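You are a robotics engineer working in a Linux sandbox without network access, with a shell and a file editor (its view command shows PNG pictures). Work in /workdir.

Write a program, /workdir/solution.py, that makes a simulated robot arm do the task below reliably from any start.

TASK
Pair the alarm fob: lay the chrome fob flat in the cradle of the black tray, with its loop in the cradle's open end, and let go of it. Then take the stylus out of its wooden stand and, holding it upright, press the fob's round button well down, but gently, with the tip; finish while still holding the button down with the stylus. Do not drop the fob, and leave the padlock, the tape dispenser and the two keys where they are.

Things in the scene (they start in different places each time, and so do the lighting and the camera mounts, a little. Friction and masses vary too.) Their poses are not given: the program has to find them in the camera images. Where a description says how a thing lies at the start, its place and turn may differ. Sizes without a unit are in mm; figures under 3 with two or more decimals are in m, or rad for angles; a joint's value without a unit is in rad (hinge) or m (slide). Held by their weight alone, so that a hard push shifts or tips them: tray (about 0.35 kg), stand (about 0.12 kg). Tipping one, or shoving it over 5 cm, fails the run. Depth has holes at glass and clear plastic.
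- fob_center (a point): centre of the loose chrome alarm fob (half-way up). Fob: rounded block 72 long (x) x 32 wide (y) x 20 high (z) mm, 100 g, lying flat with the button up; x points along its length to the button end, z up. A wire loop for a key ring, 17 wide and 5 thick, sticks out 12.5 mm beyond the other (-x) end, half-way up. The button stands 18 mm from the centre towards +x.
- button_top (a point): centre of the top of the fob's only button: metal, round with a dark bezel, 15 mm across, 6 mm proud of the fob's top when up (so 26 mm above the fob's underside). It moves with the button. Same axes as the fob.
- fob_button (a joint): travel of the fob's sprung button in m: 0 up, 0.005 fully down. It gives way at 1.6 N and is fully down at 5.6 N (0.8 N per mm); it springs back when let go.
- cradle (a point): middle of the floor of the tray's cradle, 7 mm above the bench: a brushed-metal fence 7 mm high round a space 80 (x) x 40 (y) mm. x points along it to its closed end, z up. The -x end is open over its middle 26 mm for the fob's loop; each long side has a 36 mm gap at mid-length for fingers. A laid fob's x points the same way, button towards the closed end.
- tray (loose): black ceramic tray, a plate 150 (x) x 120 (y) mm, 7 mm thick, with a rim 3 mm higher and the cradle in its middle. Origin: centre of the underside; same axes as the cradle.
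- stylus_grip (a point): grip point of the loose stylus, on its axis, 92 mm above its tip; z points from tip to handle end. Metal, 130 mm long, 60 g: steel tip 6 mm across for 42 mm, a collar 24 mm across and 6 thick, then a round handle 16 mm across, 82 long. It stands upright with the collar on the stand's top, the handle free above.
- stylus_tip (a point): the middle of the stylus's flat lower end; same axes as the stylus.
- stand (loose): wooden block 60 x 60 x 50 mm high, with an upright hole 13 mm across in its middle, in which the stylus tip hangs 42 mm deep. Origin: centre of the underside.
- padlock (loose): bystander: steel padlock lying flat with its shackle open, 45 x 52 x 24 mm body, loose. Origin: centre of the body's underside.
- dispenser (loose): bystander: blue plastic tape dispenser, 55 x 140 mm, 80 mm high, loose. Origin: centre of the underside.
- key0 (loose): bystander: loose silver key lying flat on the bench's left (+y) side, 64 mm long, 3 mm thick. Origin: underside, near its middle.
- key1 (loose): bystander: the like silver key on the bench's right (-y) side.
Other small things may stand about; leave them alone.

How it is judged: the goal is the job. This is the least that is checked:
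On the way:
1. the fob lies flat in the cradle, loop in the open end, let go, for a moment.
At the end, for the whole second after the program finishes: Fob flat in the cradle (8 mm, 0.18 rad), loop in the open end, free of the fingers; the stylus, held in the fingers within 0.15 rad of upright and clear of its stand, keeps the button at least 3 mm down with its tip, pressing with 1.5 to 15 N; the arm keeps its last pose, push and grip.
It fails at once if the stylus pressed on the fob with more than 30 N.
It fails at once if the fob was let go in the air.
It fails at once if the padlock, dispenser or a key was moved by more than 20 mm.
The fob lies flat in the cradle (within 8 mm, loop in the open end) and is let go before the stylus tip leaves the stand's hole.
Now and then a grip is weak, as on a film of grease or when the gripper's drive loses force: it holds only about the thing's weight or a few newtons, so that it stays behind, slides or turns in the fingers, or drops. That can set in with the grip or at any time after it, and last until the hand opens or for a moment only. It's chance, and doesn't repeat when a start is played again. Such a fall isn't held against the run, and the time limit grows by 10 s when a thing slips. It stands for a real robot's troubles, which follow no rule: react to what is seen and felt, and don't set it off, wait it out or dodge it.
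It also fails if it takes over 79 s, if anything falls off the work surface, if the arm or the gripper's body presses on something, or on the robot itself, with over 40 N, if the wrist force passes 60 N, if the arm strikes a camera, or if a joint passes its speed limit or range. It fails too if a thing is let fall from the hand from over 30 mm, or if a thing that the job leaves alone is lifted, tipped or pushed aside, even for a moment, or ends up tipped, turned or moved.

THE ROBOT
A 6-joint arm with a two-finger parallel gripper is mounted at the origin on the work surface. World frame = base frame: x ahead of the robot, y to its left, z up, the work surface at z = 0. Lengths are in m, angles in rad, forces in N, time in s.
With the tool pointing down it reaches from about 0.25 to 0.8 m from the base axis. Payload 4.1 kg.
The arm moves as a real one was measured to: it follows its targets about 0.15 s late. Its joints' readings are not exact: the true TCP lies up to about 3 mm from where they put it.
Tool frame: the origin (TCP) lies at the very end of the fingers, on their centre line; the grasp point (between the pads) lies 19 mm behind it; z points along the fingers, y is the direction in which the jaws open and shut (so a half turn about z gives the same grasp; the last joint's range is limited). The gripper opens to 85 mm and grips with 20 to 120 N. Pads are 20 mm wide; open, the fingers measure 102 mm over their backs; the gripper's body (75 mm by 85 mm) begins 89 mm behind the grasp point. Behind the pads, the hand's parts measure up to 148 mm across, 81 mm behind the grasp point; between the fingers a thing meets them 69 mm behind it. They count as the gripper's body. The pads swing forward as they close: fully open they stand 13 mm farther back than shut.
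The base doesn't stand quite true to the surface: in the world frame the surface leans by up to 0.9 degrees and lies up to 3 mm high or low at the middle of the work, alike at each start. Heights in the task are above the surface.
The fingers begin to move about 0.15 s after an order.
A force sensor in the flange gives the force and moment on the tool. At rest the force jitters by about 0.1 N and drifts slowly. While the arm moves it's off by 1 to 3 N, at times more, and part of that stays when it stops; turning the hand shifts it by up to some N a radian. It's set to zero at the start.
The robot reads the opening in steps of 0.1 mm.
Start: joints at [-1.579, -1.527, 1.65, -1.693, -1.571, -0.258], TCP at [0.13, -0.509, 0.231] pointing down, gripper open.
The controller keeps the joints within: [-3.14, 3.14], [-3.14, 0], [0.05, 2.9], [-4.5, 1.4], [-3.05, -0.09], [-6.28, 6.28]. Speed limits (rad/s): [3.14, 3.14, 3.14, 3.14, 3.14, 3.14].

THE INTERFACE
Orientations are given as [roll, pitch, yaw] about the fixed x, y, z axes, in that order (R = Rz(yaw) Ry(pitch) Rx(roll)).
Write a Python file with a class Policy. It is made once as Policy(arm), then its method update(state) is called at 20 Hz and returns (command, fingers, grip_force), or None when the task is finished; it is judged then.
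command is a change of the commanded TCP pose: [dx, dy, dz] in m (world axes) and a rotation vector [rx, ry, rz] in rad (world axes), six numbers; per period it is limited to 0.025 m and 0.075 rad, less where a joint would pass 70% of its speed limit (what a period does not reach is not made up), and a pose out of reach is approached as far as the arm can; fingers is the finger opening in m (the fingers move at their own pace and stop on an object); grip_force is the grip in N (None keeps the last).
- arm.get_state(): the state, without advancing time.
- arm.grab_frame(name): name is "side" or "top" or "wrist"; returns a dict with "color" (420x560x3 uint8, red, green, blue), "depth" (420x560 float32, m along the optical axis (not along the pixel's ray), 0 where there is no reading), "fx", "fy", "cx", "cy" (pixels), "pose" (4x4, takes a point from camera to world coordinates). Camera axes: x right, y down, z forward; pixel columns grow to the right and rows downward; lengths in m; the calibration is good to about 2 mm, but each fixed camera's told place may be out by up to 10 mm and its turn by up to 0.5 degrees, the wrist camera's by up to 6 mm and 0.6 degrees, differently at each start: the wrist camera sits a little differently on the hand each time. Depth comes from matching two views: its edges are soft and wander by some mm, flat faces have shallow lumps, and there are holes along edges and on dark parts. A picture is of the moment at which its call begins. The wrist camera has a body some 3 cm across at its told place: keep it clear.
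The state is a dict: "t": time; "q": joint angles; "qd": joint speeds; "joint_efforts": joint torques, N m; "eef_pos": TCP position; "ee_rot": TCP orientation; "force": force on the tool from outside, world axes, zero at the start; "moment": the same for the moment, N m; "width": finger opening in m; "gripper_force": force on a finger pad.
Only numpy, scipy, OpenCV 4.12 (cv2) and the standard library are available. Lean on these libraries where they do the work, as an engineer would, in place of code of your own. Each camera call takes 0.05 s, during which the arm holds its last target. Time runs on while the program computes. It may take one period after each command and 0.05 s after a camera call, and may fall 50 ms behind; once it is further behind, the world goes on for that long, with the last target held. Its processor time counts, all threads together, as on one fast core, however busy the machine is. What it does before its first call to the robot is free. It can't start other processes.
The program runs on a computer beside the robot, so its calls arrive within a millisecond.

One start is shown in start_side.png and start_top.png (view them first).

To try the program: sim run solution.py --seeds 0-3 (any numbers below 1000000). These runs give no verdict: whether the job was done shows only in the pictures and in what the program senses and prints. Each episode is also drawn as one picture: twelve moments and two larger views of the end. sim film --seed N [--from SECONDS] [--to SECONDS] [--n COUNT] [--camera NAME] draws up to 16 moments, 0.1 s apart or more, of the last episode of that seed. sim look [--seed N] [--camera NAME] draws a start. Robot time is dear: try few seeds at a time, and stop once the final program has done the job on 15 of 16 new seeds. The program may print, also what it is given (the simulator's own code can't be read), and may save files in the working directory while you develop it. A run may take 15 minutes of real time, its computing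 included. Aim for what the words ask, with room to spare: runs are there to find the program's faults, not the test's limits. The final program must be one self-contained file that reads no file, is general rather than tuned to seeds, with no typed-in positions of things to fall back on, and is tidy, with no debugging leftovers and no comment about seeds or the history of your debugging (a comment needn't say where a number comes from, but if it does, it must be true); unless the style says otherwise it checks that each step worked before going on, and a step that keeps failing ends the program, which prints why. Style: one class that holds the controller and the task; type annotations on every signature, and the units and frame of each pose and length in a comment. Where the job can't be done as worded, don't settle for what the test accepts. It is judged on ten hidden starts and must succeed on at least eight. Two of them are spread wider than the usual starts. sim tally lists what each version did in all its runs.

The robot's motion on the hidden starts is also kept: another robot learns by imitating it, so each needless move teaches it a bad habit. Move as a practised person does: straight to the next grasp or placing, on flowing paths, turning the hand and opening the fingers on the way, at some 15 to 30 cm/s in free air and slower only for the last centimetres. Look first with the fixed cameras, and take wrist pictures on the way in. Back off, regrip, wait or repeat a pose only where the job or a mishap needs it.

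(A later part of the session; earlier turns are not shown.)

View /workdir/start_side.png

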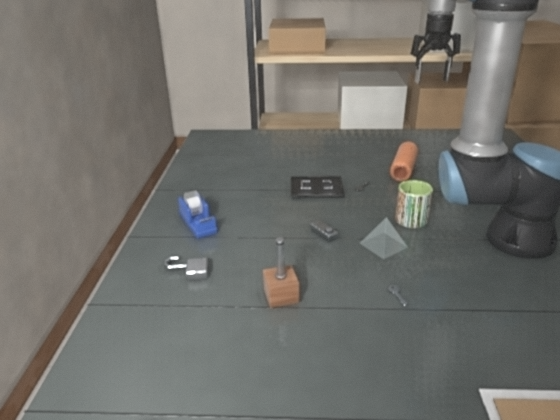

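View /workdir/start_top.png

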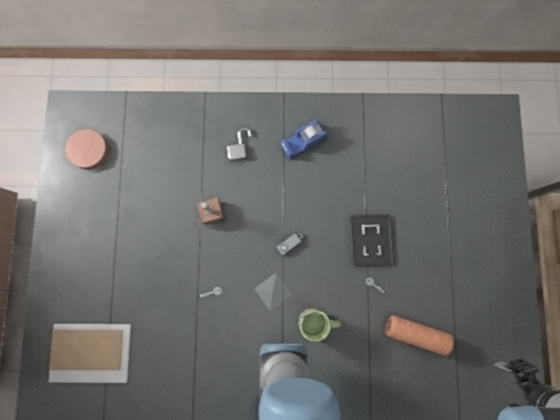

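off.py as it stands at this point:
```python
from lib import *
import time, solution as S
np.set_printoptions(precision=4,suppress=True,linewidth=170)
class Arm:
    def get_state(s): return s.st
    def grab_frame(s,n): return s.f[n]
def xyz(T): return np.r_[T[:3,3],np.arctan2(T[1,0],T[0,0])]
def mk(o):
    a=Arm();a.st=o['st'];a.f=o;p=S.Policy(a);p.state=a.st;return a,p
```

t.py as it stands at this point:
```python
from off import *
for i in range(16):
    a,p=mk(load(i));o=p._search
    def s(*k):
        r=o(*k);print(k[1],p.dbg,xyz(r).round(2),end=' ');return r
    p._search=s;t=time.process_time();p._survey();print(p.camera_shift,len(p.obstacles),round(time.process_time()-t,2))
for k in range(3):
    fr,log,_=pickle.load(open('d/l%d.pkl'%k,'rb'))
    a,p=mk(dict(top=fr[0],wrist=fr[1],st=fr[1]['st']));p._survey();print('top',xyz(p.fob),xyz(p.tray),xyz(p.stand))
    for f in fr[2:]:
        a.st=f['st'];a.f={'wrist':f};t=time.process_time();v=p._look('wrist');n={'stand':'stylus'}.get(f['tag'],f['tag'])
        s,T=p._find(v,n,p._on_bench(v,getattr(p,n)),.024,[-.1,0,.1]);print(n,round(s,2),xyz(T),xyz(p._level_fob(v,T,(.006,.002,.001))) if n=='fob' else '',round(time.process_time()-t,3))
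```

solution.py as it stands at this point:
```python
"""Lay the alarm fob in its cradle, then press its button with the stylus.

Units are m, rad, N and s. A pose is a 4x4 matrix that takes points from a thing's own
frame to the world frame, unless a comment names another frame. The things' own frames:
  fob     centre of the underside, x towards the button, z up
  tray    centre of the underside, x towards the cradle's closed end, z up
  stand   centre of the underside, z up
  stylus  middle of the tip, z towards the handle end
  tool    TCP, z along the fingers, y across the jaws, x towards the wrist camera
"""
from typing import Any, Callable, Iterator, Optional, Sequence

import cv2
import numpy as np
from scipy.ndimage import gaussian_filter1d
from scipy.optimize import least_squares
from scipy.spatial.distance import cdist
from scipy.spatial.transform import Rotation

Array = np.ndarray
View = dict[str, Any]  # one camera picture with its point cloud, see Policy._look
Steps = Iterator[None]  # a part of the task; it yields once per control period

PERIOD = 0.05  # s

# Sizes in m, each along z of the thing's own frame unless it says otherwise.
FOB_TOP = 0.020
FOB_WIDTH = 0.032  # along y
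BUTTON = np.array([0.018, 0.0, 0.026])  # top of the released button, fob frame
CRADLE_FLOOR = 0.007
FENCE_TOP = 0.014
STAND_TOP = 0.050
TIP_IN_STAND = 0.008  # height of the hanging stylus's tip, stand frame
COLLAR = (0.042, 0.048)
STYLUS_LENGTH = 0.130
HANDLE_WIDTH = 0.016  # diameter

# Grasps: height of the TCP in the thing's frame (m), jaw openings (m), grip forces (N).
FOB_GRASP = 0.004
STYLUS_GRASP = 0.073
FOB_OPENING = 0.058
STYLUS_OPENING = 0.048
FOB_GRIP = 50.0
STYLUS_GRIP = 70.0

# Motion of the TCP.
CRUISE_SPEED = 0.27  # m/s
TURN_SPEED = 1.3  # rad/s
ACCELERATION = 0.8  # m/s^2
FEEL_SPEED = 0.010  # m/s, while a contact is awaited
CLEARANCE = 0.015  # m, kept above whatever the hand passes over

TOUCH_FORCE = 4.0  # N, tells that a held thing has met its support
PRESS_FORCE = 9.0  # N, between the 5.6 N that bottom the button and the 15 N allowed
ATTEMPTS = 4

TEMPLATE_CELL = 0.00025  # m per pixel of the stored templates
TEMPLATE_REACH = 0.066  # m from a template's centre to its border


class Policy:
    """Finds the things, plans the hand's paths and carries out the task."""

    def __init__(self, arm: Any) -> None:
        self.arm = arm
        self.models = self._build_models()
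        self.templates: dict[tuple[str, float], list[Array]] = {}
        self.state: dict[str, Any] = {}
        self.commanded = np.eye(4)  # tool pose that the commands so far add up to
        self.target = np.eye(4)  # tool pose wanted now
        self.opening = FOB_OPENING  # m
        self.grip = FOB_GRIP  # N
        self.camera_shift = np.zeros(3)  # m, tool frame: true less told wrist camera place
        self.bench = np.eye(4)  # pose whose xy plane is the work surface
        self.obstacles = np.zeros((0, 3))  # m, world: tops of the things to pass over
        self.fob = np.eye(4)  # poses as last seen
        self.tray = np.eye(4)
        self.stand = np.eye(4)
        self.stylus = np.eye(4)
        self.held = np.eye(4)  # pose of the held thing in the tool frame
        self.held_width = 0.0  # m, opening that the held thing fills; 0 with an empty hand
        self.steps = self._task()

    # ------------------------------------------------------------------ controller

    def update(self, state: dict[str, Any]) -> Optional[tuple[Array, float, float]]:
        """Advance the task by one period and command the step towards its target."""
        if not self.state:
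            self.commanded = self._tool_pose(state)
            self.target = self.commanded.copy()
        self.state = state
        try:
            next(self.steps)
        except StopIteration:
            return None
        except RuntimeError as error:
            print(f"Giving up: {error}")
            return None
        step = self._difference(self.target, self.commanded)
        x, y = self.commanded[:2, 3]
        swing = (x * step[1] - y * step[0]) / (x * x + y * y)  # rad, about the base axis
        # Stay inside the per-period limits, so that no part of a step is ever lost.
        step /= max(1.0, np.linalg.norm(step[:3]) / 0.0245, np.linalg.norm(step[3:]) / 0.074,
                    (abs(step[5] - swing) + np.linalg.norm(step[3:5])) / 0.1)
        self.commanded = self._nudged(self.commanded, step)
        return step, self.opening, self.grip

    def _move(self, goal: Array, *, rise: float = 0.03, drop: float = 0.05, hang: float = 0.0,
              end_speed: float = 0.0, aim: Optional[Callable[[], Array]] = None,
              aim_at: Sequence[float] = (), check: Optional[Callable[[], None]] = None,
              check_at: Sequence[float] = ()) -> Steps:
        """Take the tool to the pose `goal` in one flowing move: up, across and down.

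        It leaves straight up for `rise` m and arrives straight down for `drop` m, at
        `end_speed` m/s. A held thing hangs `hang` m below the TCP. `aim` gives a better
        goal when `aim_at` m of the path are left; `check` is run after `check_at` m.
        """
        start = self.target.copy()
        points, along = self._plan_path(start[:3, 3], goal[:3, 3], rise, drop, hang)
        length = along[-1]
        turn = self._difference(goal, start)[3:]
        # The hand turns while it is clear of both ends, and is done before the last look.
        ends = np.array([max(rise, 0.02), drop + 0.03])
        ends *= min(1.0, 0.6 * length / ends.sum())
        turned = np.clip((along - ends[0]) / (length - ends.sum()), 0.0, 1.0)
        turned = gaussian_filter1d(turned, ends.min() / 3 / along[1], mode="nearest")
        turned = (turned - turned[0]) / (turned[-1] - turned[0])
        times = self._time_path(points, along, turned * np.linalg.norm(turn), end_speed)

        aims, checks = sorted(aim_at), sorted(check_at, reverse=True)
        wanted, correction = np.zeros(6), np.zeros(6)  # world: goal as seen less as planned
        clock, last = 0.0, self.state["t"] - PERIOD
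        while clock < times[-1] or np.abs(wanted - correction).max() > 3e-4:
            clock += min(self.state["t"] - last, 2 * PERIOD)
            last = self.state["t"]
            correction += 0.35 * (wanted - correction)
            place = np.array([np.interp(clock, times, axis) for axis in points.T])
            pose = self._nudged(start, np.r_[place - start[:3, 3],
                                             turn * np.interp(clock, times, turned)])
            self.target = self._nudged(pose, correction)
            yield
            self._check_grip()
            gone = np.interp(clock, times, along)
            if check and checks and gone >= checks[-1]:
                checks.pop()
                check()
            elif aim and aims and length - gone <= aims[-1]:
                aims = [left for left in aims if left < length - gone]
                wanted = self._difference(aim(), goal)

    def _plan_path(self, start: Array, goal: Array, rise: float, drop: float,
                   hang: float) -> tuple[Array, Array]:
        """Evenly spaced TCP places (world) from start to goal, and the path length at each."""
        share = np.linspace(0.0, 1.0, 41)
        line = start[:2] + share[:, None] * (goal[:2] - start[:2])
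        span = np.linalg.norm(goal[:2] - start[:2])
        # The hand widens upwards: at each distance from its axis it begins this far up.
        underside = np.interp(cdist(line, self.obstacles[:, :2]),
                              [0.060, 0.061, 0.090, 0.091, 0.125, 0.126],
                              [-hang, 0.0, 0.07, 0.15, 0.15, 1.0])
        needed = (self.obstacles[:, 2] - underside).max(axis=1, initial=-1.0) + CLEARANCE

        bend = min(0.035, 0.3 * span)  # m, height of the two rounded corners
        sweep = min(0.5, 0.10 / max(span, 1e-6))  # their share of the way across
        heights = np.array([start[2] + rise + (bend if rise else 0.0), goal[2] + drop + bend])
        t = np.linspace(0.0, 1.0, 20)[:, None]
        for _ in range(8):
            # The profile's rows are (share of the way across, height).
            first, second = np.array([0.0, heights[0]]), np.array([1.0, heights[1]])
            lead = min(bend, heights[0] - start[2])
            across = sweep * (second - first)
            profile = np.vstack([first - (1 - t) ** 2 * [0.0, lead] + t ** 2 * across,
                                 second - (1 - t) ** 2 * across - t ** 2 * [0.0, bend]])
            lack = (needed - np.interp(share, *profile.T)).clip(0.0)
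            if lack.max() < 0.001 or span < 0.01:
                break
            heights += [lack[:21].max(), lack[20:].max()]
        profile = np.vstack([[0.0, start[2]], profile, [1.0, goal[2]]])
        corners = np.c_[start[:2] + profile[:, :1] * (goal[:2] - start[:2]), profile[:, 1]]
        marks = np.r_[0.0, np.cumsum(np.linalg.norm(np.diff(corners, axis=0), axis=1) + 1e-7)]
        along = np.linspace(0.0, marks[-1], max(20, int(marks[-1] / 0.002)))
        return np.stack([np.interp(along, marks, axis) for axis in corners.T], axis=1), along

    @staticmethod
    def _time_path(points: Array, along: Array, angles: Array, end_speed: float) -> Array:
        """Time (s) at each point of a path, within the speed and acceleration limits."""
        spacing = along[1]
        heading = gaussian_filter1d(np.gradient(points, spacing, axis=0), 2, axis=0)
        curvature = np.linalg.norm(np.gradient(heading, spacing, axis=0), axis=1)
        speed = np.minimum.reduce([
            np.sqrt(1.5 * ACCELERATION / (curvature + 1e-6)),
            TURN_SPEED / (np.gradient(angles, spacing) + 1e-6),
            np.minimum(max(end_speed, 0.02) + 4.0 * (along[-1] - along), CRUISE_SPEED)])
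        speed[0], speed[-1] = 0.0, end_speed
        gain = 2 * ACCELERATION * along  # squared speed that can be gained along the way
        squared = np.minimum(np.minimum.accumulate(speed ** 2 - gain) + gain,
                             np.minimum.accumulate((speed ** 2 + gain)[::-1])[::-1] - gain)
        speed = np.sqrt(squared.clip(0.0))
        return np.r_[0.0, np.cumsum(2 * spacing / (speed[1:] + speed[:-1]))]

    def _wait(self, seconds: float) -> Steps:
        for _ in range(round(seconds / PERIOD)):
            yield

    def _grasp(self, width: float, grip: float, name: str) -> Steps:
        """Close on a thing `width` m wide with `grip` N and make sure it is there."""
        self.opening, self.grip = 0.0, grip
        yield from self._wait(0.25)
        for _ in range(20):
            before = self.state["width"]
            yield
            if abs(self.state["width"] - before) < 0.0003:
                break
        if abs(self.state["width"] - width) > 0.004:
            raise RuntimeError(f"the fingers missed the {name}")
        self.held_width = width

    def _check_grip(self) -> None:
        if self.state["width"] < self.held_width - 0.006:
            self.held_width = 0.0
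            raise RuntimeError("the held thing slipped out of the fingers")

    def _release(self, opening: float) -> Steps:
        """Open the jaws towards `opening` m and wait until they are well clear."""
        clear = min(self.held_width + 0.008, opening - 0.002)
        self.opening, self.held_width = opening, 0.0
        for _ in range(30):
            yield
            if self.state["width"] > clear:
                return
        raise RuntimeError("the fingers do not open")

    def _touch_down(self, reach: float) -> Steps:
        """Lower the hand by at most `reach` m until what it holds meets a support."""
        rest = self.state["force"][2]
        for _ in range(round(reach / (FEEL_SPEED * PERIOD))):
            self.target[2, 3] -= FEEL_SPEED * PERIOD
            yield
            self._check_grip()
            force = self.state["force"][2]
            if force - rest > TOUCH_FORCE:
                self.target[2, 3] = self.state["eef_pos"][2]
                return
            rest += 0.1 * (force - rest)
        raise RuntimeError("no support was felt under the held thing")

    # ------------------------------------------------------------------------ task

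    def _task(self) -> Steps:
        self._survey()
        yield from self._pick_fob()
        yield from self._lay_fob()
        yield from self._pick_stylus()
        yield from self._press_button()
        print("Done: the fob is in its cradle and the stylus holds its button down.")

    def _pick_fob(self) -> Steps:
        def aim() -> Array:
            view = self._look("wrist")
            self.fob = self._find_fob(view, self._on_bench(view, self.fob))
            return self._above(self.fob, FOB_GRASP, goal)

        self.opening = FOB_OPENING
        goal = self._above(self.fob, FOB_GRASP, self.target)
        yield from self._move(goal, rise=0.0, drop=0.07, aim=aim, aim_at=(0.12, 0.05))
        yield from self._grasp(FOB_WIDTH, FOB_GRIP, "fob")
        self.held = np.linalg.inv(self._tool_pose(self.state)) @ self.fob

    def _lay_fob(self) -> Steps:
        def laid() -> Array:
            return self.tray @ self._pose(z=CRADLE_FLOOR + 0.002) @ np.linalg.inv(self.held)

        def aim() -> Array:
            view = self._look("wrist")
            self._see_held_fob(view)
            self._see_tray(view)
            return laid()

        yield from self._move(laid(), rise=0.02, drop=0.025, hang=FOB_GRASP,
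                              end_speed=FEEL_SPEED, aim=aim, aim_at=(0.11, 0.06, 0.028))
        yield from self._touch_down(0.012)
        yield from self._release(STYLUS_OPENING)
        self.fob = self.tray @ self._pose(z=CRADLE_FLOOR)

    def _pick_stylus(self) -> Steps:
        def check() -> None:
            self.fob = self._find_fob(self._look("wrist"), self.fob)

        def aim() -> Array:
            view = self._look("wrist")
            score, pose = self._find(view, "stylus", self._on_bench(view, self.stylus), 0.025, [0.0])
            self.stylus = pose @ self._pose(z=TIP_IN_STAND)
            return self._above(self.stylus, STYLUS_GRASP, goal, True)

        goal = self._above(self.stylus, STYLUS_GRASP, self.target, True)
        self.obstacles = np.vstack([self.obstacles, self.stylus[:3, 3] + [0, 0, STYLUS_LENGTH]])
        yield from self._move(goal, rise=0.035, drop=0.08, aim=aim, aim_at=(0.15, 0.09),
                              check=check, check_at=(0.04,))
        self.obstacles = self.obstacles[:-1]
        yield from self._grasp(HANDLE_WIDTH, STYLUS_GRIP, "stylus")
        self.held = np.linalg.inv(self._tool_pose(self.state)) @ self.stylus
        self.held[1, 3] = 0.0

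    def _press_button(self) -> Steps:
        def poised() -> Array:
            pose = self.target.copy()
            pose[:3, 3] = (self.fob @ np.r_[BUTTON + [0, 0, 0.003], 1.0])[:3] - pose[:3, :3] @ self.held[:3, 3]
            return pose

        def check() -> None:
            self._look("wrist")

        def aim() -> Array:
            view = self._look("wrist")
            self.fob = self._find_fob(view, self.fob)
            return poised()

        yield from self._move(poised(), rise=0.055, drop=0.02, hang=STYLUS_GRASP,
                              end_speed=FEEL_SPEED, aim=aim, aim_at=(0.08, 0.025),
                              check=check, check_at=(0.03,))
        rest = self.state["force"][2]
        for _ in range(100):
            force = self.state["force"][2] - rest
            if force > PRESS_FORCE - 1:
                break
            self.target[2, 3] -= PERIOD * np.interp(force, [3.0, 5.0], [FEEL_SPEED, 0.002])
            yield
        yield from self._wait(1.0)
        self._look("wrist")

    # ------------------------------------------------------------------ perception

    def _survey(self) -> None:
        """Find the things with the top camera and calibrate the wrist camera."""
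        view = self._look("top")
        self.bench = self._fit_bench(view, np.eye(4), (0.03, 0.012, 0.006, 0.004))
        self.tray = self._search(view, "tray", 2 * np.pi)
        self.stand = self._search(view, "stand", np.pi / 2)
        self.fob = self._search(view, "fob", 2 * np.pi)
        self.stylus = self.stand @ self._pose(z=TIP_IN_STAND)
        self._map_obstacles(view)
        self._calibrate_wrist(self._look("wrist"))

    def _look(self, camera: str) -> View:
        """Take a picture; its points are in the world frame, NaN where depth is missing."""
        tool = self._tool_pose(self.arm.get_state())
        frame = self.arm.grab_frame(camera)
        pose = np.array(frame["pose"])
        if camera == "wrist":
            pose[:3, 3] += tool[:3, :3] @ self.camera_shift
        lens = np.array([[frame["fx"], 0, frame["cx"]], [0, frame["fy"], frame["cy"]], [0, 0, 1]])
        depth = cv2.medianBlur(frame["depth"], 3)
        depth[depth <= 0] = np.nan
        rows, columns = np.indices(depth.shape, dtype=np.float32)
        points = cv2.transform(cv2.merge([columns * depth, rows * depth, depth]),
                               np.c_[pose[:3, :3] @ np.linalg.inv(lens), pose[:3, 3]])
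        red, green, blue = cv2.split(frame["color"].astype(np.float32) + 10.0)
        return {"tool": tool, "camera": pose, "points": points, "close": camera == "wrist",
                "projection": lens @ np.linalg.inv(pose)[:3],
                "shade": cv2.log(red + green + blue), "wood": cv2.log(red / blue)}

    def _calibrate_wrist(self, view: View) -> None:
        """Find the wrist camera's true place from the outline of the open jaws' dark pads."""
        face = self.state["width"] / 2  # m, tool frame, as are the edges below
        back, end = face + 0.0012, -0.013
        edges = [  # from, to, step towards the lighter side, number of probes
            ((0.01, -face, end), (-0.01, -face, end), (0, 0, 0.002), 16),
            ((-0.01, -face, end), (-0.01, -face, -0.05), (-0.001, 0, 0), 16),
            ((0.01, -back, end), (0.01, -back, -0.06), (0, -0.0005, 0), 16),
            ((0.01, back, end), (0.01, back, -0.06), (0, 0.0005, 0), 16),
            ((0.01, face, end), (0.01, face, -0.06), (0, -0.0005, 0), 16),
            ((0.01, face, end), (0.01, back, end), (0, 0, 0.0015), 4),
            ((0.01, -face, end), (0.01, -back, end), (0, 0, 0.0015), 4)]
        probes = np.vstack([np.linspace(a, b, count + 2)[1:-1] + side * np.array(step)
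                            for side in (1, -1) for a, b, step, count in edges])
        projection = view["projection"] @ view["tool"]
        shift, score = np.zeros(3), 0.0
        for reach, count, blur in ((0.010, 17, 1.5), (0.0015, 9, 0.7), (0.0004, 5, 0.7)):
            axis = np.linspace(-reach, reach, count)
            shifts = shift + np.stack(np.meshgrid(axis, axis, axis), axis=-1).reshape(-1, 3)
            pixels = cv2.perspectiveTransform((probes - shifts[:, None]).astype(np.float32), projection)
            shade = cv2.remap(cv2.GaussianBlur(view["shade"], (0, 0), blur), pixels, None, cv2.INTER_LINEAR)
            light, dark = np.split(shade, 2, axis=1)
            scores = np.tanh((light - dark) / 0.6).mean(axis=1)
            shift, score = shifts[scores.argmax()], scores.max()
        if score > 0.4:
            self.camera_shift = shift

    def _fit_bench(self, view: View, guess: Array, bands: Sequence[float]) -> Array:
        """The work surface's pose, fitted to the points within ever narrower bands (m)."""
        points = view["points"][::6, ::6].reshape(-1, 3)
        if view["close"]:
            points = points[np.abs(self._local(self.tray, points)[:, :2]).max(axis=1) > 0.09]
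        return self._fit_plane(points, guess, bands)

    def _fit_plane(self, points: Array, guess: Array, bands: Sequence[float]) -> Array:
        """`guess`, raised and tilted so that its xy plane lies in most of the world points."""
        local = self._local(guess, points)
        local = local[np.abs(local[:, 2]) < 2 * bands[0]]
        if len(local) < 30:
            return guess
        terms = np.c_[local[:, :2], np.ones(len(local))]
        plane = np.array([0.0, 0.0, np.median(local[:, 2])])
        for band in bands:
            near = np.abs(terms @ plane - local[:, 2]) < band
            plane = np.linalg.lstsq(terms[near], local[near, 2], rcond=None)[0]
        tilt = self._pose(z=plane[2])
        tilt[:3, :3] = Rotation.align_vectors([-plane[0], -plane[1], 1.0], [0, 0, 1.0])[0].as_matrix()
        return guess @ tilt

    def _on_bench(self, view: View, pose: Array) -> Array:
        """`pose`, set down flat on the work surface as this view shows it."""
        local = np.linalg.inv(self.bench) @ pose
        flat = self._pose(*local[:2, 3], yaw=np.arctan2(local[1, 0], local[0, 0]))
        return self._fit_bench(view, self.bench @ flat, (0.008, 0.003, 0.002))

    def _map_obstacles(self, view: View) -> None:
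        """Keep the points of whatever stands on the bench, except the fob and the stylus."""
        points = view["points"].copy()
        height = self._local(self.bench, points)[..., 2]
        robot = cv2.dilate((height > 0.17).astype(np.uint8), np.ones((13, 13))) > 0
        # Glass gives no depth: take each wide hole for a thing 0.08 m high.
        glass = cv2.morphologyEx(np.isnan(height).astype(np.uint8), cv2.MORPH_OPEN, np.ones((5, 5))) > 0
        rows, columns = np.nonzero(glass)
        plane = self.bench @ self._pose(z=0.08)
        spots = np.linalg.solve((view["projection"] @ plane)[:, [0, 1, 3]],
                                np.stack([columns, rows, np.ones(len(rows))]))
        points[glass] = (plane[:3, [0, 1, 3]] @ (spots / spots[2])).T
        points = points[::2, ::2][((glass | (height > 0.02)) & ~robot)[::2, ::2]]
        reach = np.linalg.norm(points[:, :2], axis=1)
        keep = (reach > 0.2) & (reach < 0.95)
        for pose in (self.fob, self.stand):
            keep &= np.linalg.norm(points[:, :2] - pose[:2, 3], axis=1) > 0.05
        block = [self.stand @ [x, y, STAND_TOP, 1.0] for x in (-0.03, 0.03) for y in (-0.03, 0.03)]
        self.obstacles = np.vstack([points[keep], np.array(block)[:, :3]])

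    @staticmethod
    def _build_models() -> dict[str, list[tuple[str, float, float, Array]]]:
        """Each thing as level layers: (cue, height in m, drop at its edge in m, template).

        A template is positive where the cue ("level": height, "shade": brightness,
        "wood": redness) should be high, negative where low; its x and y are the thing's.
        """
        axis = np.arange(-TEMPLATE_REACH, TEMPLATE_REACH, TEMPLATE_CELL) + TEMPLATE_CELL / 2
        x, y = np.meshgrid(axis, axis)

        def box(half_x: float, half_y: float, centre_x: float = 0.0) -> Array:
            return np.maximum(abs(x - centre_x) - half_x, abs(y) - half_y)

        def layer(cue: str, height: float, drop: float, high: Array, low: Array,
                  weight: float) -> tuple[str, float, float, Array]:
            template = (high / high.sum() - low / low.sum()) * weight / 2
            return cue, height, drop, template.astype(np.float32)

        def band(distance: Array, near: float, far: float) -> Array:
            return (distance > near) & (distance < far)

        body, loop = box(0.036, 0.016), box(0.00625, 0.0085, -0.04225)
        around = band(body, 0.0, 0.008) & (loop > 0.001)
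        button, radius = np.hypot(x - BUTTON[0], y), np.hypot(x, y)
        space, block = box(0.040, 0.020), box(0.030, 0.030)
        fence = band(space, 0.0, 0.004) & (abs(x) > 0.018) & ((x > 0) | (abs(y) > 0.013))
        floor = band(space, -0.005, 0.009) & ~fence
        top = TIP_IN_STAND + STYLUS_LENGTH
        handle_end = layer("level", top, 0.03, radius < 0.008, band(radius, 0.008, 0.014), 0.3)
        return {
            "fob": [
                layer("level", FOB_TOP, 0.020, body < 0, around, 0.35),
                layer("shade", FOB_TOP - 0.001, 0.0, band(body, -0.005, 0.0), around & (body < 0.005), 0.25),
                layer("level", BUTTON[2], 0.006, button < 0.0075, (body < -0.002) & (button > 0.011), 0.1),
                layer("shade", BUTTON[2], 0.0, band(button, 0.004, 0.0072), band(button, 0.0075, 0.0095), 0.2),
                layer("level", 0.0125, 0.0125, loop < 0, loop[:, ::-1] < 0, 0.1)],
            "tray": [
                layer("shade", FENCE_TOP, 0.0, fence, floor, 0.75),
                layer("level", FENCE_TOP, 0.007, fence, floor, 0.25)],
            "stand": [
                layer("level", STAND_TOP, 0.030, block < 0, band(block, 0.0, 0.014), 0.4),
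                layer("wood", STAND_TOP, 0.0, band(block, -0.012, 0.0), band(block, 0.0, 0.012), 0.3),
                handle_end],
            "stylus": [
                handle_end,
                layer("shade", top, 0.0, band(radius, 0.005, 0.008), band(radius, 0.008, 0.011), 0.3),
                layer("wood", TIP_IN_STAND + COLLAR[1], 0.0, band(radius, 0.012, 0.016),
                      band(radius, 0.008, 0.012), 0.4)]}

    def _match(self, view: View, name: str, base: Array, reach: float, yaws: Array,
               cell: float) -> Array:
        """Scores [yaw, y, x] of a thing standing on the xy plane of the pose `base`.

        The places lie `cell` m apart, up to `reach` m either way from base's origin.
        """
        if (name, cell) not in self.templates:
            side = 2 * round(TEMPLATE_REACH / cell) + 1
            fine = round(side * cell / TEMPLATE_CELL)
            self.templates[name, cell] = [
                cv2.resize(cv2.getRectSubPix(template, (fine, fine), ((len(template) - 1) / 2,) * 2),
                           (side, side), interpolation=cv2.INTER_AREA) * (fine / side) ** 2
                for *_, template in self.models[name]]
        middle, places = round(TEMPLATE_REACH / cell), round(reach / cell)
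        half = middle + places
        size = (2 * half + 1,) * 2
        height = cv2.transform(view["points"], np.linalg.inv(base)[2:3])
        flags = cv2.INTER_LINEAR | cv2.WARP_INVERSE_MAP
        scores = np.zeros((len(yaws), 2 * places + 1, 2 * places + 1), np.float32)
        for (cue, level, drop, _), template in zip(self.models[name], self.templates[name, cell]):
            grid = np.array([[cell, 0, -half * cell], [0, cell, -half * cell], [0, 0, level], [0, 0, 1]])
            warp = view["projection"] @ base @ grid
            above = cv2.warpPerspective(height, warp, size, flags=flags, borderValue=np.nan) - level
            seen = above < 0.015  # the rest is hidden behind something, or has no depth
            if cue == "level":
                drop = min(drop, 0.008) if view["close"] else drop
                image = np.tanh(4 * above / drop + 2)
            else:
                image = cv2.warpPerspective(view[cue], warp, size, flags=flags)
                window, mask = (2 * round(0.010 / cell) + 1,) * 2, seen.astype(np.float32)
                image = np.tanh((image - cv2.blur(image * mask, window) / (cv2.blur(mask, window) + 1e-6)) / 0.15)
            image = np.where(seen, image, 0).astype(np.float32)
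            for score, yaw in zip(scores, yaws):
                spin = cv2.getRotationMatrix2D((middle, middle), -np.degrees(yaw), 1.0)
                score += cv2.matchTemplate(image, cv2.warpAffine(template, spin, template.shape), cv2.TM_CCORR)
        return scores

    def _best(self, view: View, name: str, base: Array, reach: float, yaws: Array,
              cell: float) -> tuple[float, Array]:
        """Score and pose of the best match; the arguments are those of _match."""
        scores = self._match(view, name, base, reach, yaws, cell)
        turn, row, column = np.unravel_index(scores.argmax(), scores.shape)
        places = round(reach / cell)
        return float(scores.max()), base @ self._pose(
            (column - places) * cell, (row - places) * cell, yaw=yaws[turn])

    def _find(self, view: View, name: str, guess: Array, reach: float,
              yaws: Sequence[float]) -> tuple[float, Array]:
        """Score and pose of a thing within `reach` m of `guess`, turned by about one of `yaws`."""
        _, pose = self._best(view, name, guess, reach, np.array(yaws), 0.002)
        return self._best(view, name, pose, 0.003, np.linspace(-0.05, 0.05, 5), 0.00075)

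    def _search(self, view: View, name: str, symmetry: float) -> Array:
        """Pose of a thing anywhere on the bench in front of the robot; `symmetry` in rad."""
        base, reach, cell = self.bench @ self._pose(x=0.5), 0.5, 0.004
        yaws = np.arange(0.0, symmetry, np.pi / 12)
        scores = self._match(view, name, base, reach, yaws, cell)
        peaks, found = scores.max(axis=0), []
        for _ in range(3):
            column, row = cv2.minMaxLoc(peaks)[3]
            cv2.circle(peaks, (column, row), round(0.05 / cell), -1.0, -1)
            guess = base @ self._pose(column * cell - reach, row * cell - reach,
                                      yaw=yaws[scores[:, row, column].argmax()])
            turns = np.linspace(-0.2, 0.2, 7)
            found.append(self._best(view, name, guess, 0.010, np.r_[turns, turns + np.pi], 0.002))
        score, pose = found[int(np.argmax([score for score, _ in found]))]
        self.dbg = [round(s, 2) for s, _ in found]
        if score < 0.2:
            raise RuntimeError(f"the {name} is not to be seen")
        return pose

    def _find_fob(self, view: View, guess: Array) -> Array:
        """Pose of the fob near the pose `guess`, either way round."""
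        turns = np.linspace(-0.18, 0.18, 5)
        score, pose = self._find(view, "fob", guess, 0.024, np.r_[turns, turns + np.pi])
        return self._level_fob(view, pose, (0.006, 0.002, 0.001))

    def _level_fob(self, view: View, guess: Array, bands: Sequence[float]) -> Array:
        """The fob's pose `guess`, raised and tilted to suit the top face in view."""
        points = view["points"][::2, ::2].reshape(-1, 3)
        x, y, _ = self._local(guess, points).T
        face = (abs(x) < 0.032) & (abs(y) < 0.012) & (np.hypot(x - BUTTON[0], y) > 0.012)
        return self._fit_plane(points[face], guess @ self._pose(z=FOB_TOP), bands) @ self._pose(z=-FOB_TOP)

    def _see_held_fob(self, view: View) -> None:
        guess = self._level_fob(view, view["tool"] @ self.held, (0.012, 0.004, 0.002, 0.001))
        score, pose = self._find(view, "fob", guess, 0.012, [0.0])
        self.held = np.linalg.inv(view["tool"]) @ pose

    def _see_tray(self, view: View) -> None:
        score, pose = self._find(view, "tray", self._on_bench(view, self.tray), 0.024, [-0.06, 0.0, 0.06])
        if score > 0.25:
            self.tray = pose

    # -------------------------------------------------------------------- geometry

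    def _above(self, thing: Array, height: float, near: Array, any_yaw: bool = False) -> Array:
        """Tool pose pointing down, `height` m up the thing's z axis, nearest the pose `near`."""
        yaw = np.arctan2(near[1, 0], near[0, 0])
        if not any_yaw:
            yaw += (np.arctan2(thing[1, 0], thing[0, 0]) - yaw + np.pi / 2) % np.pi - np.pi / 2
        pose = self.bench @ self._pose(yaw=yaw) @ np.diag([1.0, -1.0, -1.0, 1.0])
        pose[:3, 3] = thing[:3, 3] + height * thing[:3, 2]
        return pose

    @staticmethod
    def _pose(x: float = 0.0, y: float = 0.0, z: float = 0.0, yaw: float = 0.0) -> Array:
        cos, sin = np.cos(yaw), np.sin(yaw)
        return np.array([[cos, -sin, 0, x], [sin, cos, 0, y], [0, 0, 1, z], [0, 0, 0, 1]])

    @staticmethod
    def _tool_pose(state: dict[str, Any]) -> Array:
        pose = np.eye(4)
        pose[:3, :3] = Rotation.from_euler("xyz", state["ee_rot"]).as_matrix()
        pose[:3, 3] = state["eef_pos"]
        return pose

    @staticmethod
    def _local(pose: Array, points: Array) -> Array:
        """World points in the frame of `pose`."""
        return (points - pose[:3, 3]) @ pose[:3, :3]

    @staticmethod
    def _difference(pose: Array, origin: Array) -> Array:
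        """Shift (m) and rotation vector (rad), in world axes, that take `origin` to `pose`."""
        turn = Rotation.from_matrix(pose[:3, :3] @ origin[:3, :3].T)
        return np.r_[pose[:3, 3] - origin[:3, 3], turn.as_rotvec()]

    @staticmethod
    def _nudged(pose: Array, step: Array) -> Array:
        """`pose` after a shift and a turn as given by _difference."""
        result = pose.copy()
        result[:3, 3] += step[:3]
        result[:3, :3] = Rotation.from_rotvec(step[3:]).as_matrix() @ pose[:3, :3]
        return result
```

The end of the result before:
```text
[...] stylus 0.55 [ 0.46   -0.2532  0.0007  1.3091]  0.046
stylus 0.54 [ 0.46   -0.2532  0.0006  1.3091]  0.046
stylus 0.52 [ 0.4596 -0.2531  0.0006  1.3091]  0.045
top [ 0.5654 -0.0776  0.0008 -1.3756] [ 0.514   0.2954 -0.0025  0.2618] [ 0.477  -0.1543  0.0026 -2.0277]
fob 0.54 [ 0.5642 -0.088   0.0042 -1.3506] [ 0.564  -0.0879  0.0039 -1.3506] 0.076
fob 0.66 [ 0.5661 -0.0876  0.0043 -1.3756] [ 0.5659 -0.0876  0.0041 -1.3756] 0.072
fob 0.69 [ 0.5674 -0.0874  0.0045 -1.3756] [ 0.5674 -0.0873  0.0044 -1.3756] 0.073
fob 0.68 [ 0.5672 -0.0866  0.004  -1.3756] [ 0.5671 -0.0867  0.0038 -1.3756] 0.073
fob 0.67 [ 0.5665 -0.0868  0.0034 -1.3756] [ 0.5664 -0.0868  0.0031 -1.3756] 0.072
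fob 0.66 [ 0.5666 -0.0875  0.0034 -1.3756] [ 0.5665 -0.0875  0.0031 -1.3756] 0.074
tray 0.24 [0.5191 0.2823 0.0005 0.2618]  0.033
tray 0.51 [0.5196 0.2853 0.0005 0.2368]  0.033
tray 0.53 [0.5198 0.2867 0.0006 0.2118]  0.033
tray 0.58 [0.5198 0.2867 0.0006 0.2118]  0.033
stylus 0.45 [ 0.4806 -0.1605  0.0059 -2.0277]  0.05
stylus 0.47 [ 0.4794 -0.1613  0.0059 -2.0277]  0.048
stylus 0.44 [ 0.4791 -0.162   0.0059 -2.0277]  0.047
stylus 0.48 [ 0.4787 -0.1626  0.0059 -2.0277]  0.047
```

```bash
cd /workdir; cat > t.py <<'E'
from off import *
np.set_printoptions(precision=2)
for name,sym in(('stand',np.pi/2),('fob',2*np.pi)):
  for i in (0,2,5,7,8,10,12,14):
    a,p=mk(load(i));v=p._look('top');p.bench=p._fit_bench(v,np.eye(4),(.03,.012,.006,.004))
    o=p._best;L=[]
    def b(*k):
        r=o(*k);L.append(r);return r
    p._best=b;p._search(v,name,sym);p._best=o
    M=p.models[name];print(name,i,end=' ')
    for s,T in sorted(L,key=lambda x:-x[0]):
        r=[]
        for k,l in enumerate(M):
            p.models['x%d'%k]=[l];r.append(p._match(v,'x%d'%k,T,0,np.array([0.]),.002).max())
        print(round(s,2),T[:2,3],np.array(r),end=' | ')
    if name=='stand':
        T=sorted(L,key=lambda x:-x[0])[0][1];l=p._local(T,v['points']);l=l[np.hypot(l[...,0],l[...,1])<.03];print(np.sort(l[:,2])[::-1][[0,5,10,20,40]]*1000,end='')
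    print()
E
OMP_NUM_THREADS=1 python3 t.py 2>&1
```

```text
stand 0 0.39 [0.62 0.23] [0.28 0.02 0.1 ] | 0.31 [ 0.23 -0.32] [ 0.27  0.04 -0.  ] | 0.3 [ 0.19 -0.44] [ 0.27  0.04 -0.  ] | [127.54 123.09 118.46  99.55  76.68]
stand 2 0.33 [0.54 0.27] [0.25 0.02 0.07] | 0.32 [ 0.2  -0.44] [ 0.28  0.05 -0.  ] | 0.29 [ 0.24 -0.32] [ 0.26  0.03 -0.  ] | [124.11 121.23 117.79 111.66  89.5 ]
stand 5 0.37 [ 0.46 -0.25] [0.29 0.02 0.06] | 0.3 [ 0.19 -0.44] [ 0.27  0.04 -0.  ] | 0.3 [ 0.22 -0.32] [ 0.26  0.04 -0.  ] | [125.92 123.07 117.97 112.78 100.11]
stand 7 0.4 [0.45 0.28] [0.28 0.03 0.1 ] | 0.37 [ 0.19 -0.44] [0.27 0.03 0.07] | 0.28 [ 0.23 -0.33] [ 0.24  0.04 -0.  ] | [124.07 119.04 117.84 107.54  86.72]
stand 8 0.37 [ 0.53 -0.19] [0.29 0.02 0.06] | 0.32 [ 0.23 -0.33] [ 0.27  0.04 -0.  ] | 0.3 [ 0.19 -0.44] [ 0.26  0.04 -0.  ] | [129.62 126.17 121.71  84.59  60.94]
stand 10 0.38 [0.58 0.19] [0.29 0.02 0.07] | 0.28 [ 0.23 -0.32] [ 0.25  0.03 -0.  ] | 0.28 [ 0.19 -0.44] [ 0.25  0.03 -0.  ] | [134.34 127.35 125.37  99.7   75.14]
stand 12 0.38 [0.64 0.18] [0.28 0.02 0.09] | 0.33 [ 0.19 -0.43] [0.26 0.02 0.05] | 0.28 [ 0.23 -0.32] [ 0.26  0.02 -0.  ] | [131.22 124.62 121.41 113.47  90.28]
stand 14 0.42 [ 0.48 -0.15] [0.29 0.03 0.09] | 0.31 [ 0.23 -0.32] [ 0.27  0.05 -0.  ] | 0.29 [ 0.19 -0.44] [ 0.26  0.04 -0.  ] | [128.22 125.38 114.23  79.73  65.59]
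fob 0 0.59 [0.46 0.01] [0.23 0.14 0.07 0.06 0.09] | 0.3 [0.8  0.08] [ 0.15  0.03  0.08 -0.01  0.05] | 0.29 [ 0.74 -0.05] [0.13 0.03 0.08 0.   0.06] | 
fob 2 0.52 [0.45 0.09] [0.25 0.13 0.03 0.06 0.06] | 0.32 [0.77 0.03] [0.13 0.01 0.05 0.04 0.09] | 0.31 [0.77 0.11] [0.17 0.02 0.   0.04 0.09] | 
fob 5 0.43 [0.55 0.01] [0.23 0.12 0.   0.05 0.04] | 0.33 [0.72 0.14] [0.16 0.04 0.04 0.04 0.06] | 0.28 [ 0.79 -0.03] [0.11 0.01 0.06 0.03 0.08] | 
fob 7 0.46 [0.44 0.11] [0.23 0.13 0.   0.05 0.04] | 0.31 [ 0.81 -0.01] [0.13 0.01 0.07 0.02 0.09] | 0.26 [0.73 0.14] [ 0.16  0.01 -0.02  0.06  0.05] | 
fob 8 0.38 [ 0.57 -0.06] [ 0.17  0.1  -0.    0.02  0.09] | 0.31 [ 0.74 -0.03] [0.16 0.   0.07 0.02 0.06] | 0.28 [0.75 0.08] [ 0.16  0.02  0.06 -0.02  0.06] | 
fob 10 0.42 [0.61 0.05] [0.23 0.11 0.   0.05 0.03] | 0.33 [ 0.75 -0.05] [ 0.1  -0.    0.08  0.06  0.08] | 0.28 [0.74 0.08] [0.17 0.01 0.03 0.03 0.04] | 
fob 12 0.46 [0.56 0.09] [0.22 0.15 0.   0.05 0.06] | 0.34 [ 0.77 -0.  ] [0.13 0.03 0.08 0.05 0.05] | 0.3 [0.8  0.13] [ 0.14  0.03 -0.01  0.06  0.09] | 
fob 14 0.46 [ 0.57 -0.08] [0.21 0.14 0.03 0.05 0.05] | 0.36 [ 0.73 -0.  ] [ 0.13 -0.    0.09  0.05  0.09] | 0.32 [0.73 0.17] [0.16 0.01 0.01 0.05 0.09] |
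```

```bash
cd /workdir; python3 - <<'E'
s=open('solution.py').read()
s=s.replace('''            seen = above < 0.015  # the rest is hidden behind something, or has no depth
''','''            seen = above < (0.015 if view["close"] else 0.1)  # else hidden, or without depth
''')
s=s.replace('top, 0.03, radius','top, 0.10, radius')
s=s.replace('around, 0.35)','around, 0.3)').replace('(body < 0.005), 0.25)','(body < 0.005), 0.35)').replace('(button > 0.011), 0.1)','(button > 0.011), 0.07)').replace('loop[:, ::-1] < 0, 0.1)','loop[:, ::-1] < 0, 0.08)')
open('solution.py','w').write(s)
E
cat >> t.py <<'E'
a,p=mk(load(0));v=p._look('top');sv('a',cv2.resize(np.clip(v['wood']*300+60,0,255).astype('u1')[100:320,100:450],None,fx=3,fy=3))
E
OMP_NUM_THREADS=1 python3 t.py 2>&1
```

View /workdir/pics/a.png

```text
stand 0 0.41 [0.62 0.24] [0.31 0.01 0.09] | 0.32 [ 0.23 -0.32] [0.27 0.04 0.  ] | 0.3 [ 0.19 -0.44] [ 0.27  0.04 -0.  ] | [127.54 123.09 118.46  99.55  76.68]
stand 2 0.4 [0.54 0.27] [0.28 0.02 0.11] | 0.32 [ 0.2  -0.44] [ 0.28  0.05 -0.  ] | 0.29 [ 0.24 -0.32] [0.26 0.03 0.  ] | [124.11 121.23 117.79 111.66  89.5 ]
stand 5 0.48 [ 0.46 -0.25] [0.33 0.03 0.12] | 0.3 [ 0.19 -0.44] [ 0.27  0.04 -0.  ] | 0.3 [ 0.22 -0.32] [0.26 0.04 0.  ] | [125.92 123.07 117.97 112.78 100.11]
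stand 7 0.45 [0.44 0.28] [0.31 0.02 0.12] | 0.36 [ 0.19 -0.44] [0.27 0.03 0.06] | 0.29 [ 0.23 -0.33] [0.25 0.04 0.  ] | [124.07 119.04 117.84 107.54  86.72]
stand 8 0.39 [ 0.53 -0.19] [0.29 0.02 0.08] | 0.32 [ 0.23 -0.33] [0.27 0.04 0.  ] | 0.29 [ 0.19 -0.44] [ 0.26  0.04 -0.  ] | [129.62 126.17 121.71  84.59  60.94]
stand 10 0.39 [0.58 0.19] [0.3  0.02 0.07] | 0.29 [ 0.23 -0.32] [0.25 0.03 0.01] | 0.28 [ 0.19 -0.44] [ 0.25  0.03 -0.  ] | [134.34 127.35 125.37  99.7   75.14]
stand 12 0.4 [0.64 0.18] [0.32 0.01 0.07] | 0.32 [ 0.19 -0.43] [0.26 0.02 0.04] | 0.28 [ 0.23 -0.32] [ 0.26  0.02 -0.  ] | [131.22 124.62 121.41 113.47  90.28]
stand 14 0.41 [ 0.47 -0.15] [0.31 0.03 0.08] | 0.32 [ 0.23 -0.32] [0.27 0.05 0.  ] | 0.29 [ 0.19 -0.44] [ 0.26  0.04 -0.  ] | [128.22 125.38 114.23  79.73  65.59]
fob 0 0.58 [0.46 0.01] [0.2  0.2  0.05 0.06 0.07] | 0.3 [0.6  0.25] [0.15 0.05 0.01 0.03 0.06] | 0.29 [ 0.74 -0.06] [ 0.12  0.04  0.05 -0.    0.08] | 
fob 2 0.52 [0.45 0.09] [0.22 0.18 0.02 0.06 0.05] | 0.32 [0.76 0.01] [0.12 0.06 0.04 0.03 0.07] | 0.31 [ 0.77 -0.06] [0.16 0.02 0.01 0.04 0.08] | 
fob 5 0.44 [0.55 0.01] [0.2  0.17 0.   0.05 0.03] | 0.32 [ 0.8  -0.12] [0.16 0.01 0.02 0.05 0.08] | 0.32 [ 0.24 -0.33] [0.13 0.08 0.01 0.02 0.08] | 
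fob 7 0.47 [0.44 0.11] [0.2  0.18 0.   0.05 0.03] | 0.33 [ 0.23 -0.13] [0.15 0.04 0.03 0.05 0.07] | 0.31 [ 0.26 -0.09] [0.12 0.03 0.04 0.05 0.08] | 
fob 8 0.37 [ 0.57 -0.06] [ 0.15  0.14 -0.    0.02  0.08] | 0.31 [ 0.74 -0.03] [0.13 0.04 0.04 0.03 0.07] | 0.29 [ 0.21 -0.33] [0.13 0.06 0.   0.02 0.08] | 
fob 10 0.42 [0.61 0.05] [0.2  0.15 0.   0.05 0.03] | 0.32 [ 0.73 -0.06] [0.13 0.02 0.06 0.04 0.08] | 0.31 [ 0.24 -0.33] [0.14 0.06 0.01 0.02 0.08] | 
fob 12 0.48 [0.56 0.09] [0.19 0.21 0.   0.05 0.05] | 0.34 [ 0.77 -0.  ] [0.12 0.04 0.05 0.05 0.07] | 0.33 [ 0.24 -0.33] [0.13 0.08 0.01 0.03 0.08] | 
fob 14 0.46 [ 0.57 -0.08] [0.18 0.19 0.02 0.05 0.04] | 0.35 [ 0.72 -0.01] [0.14 0.05 0.06 0.04 0.07] | 0.3 [ 0.22 -0.13] [0.12 0.03 0.03 0.06 0.06] |
```

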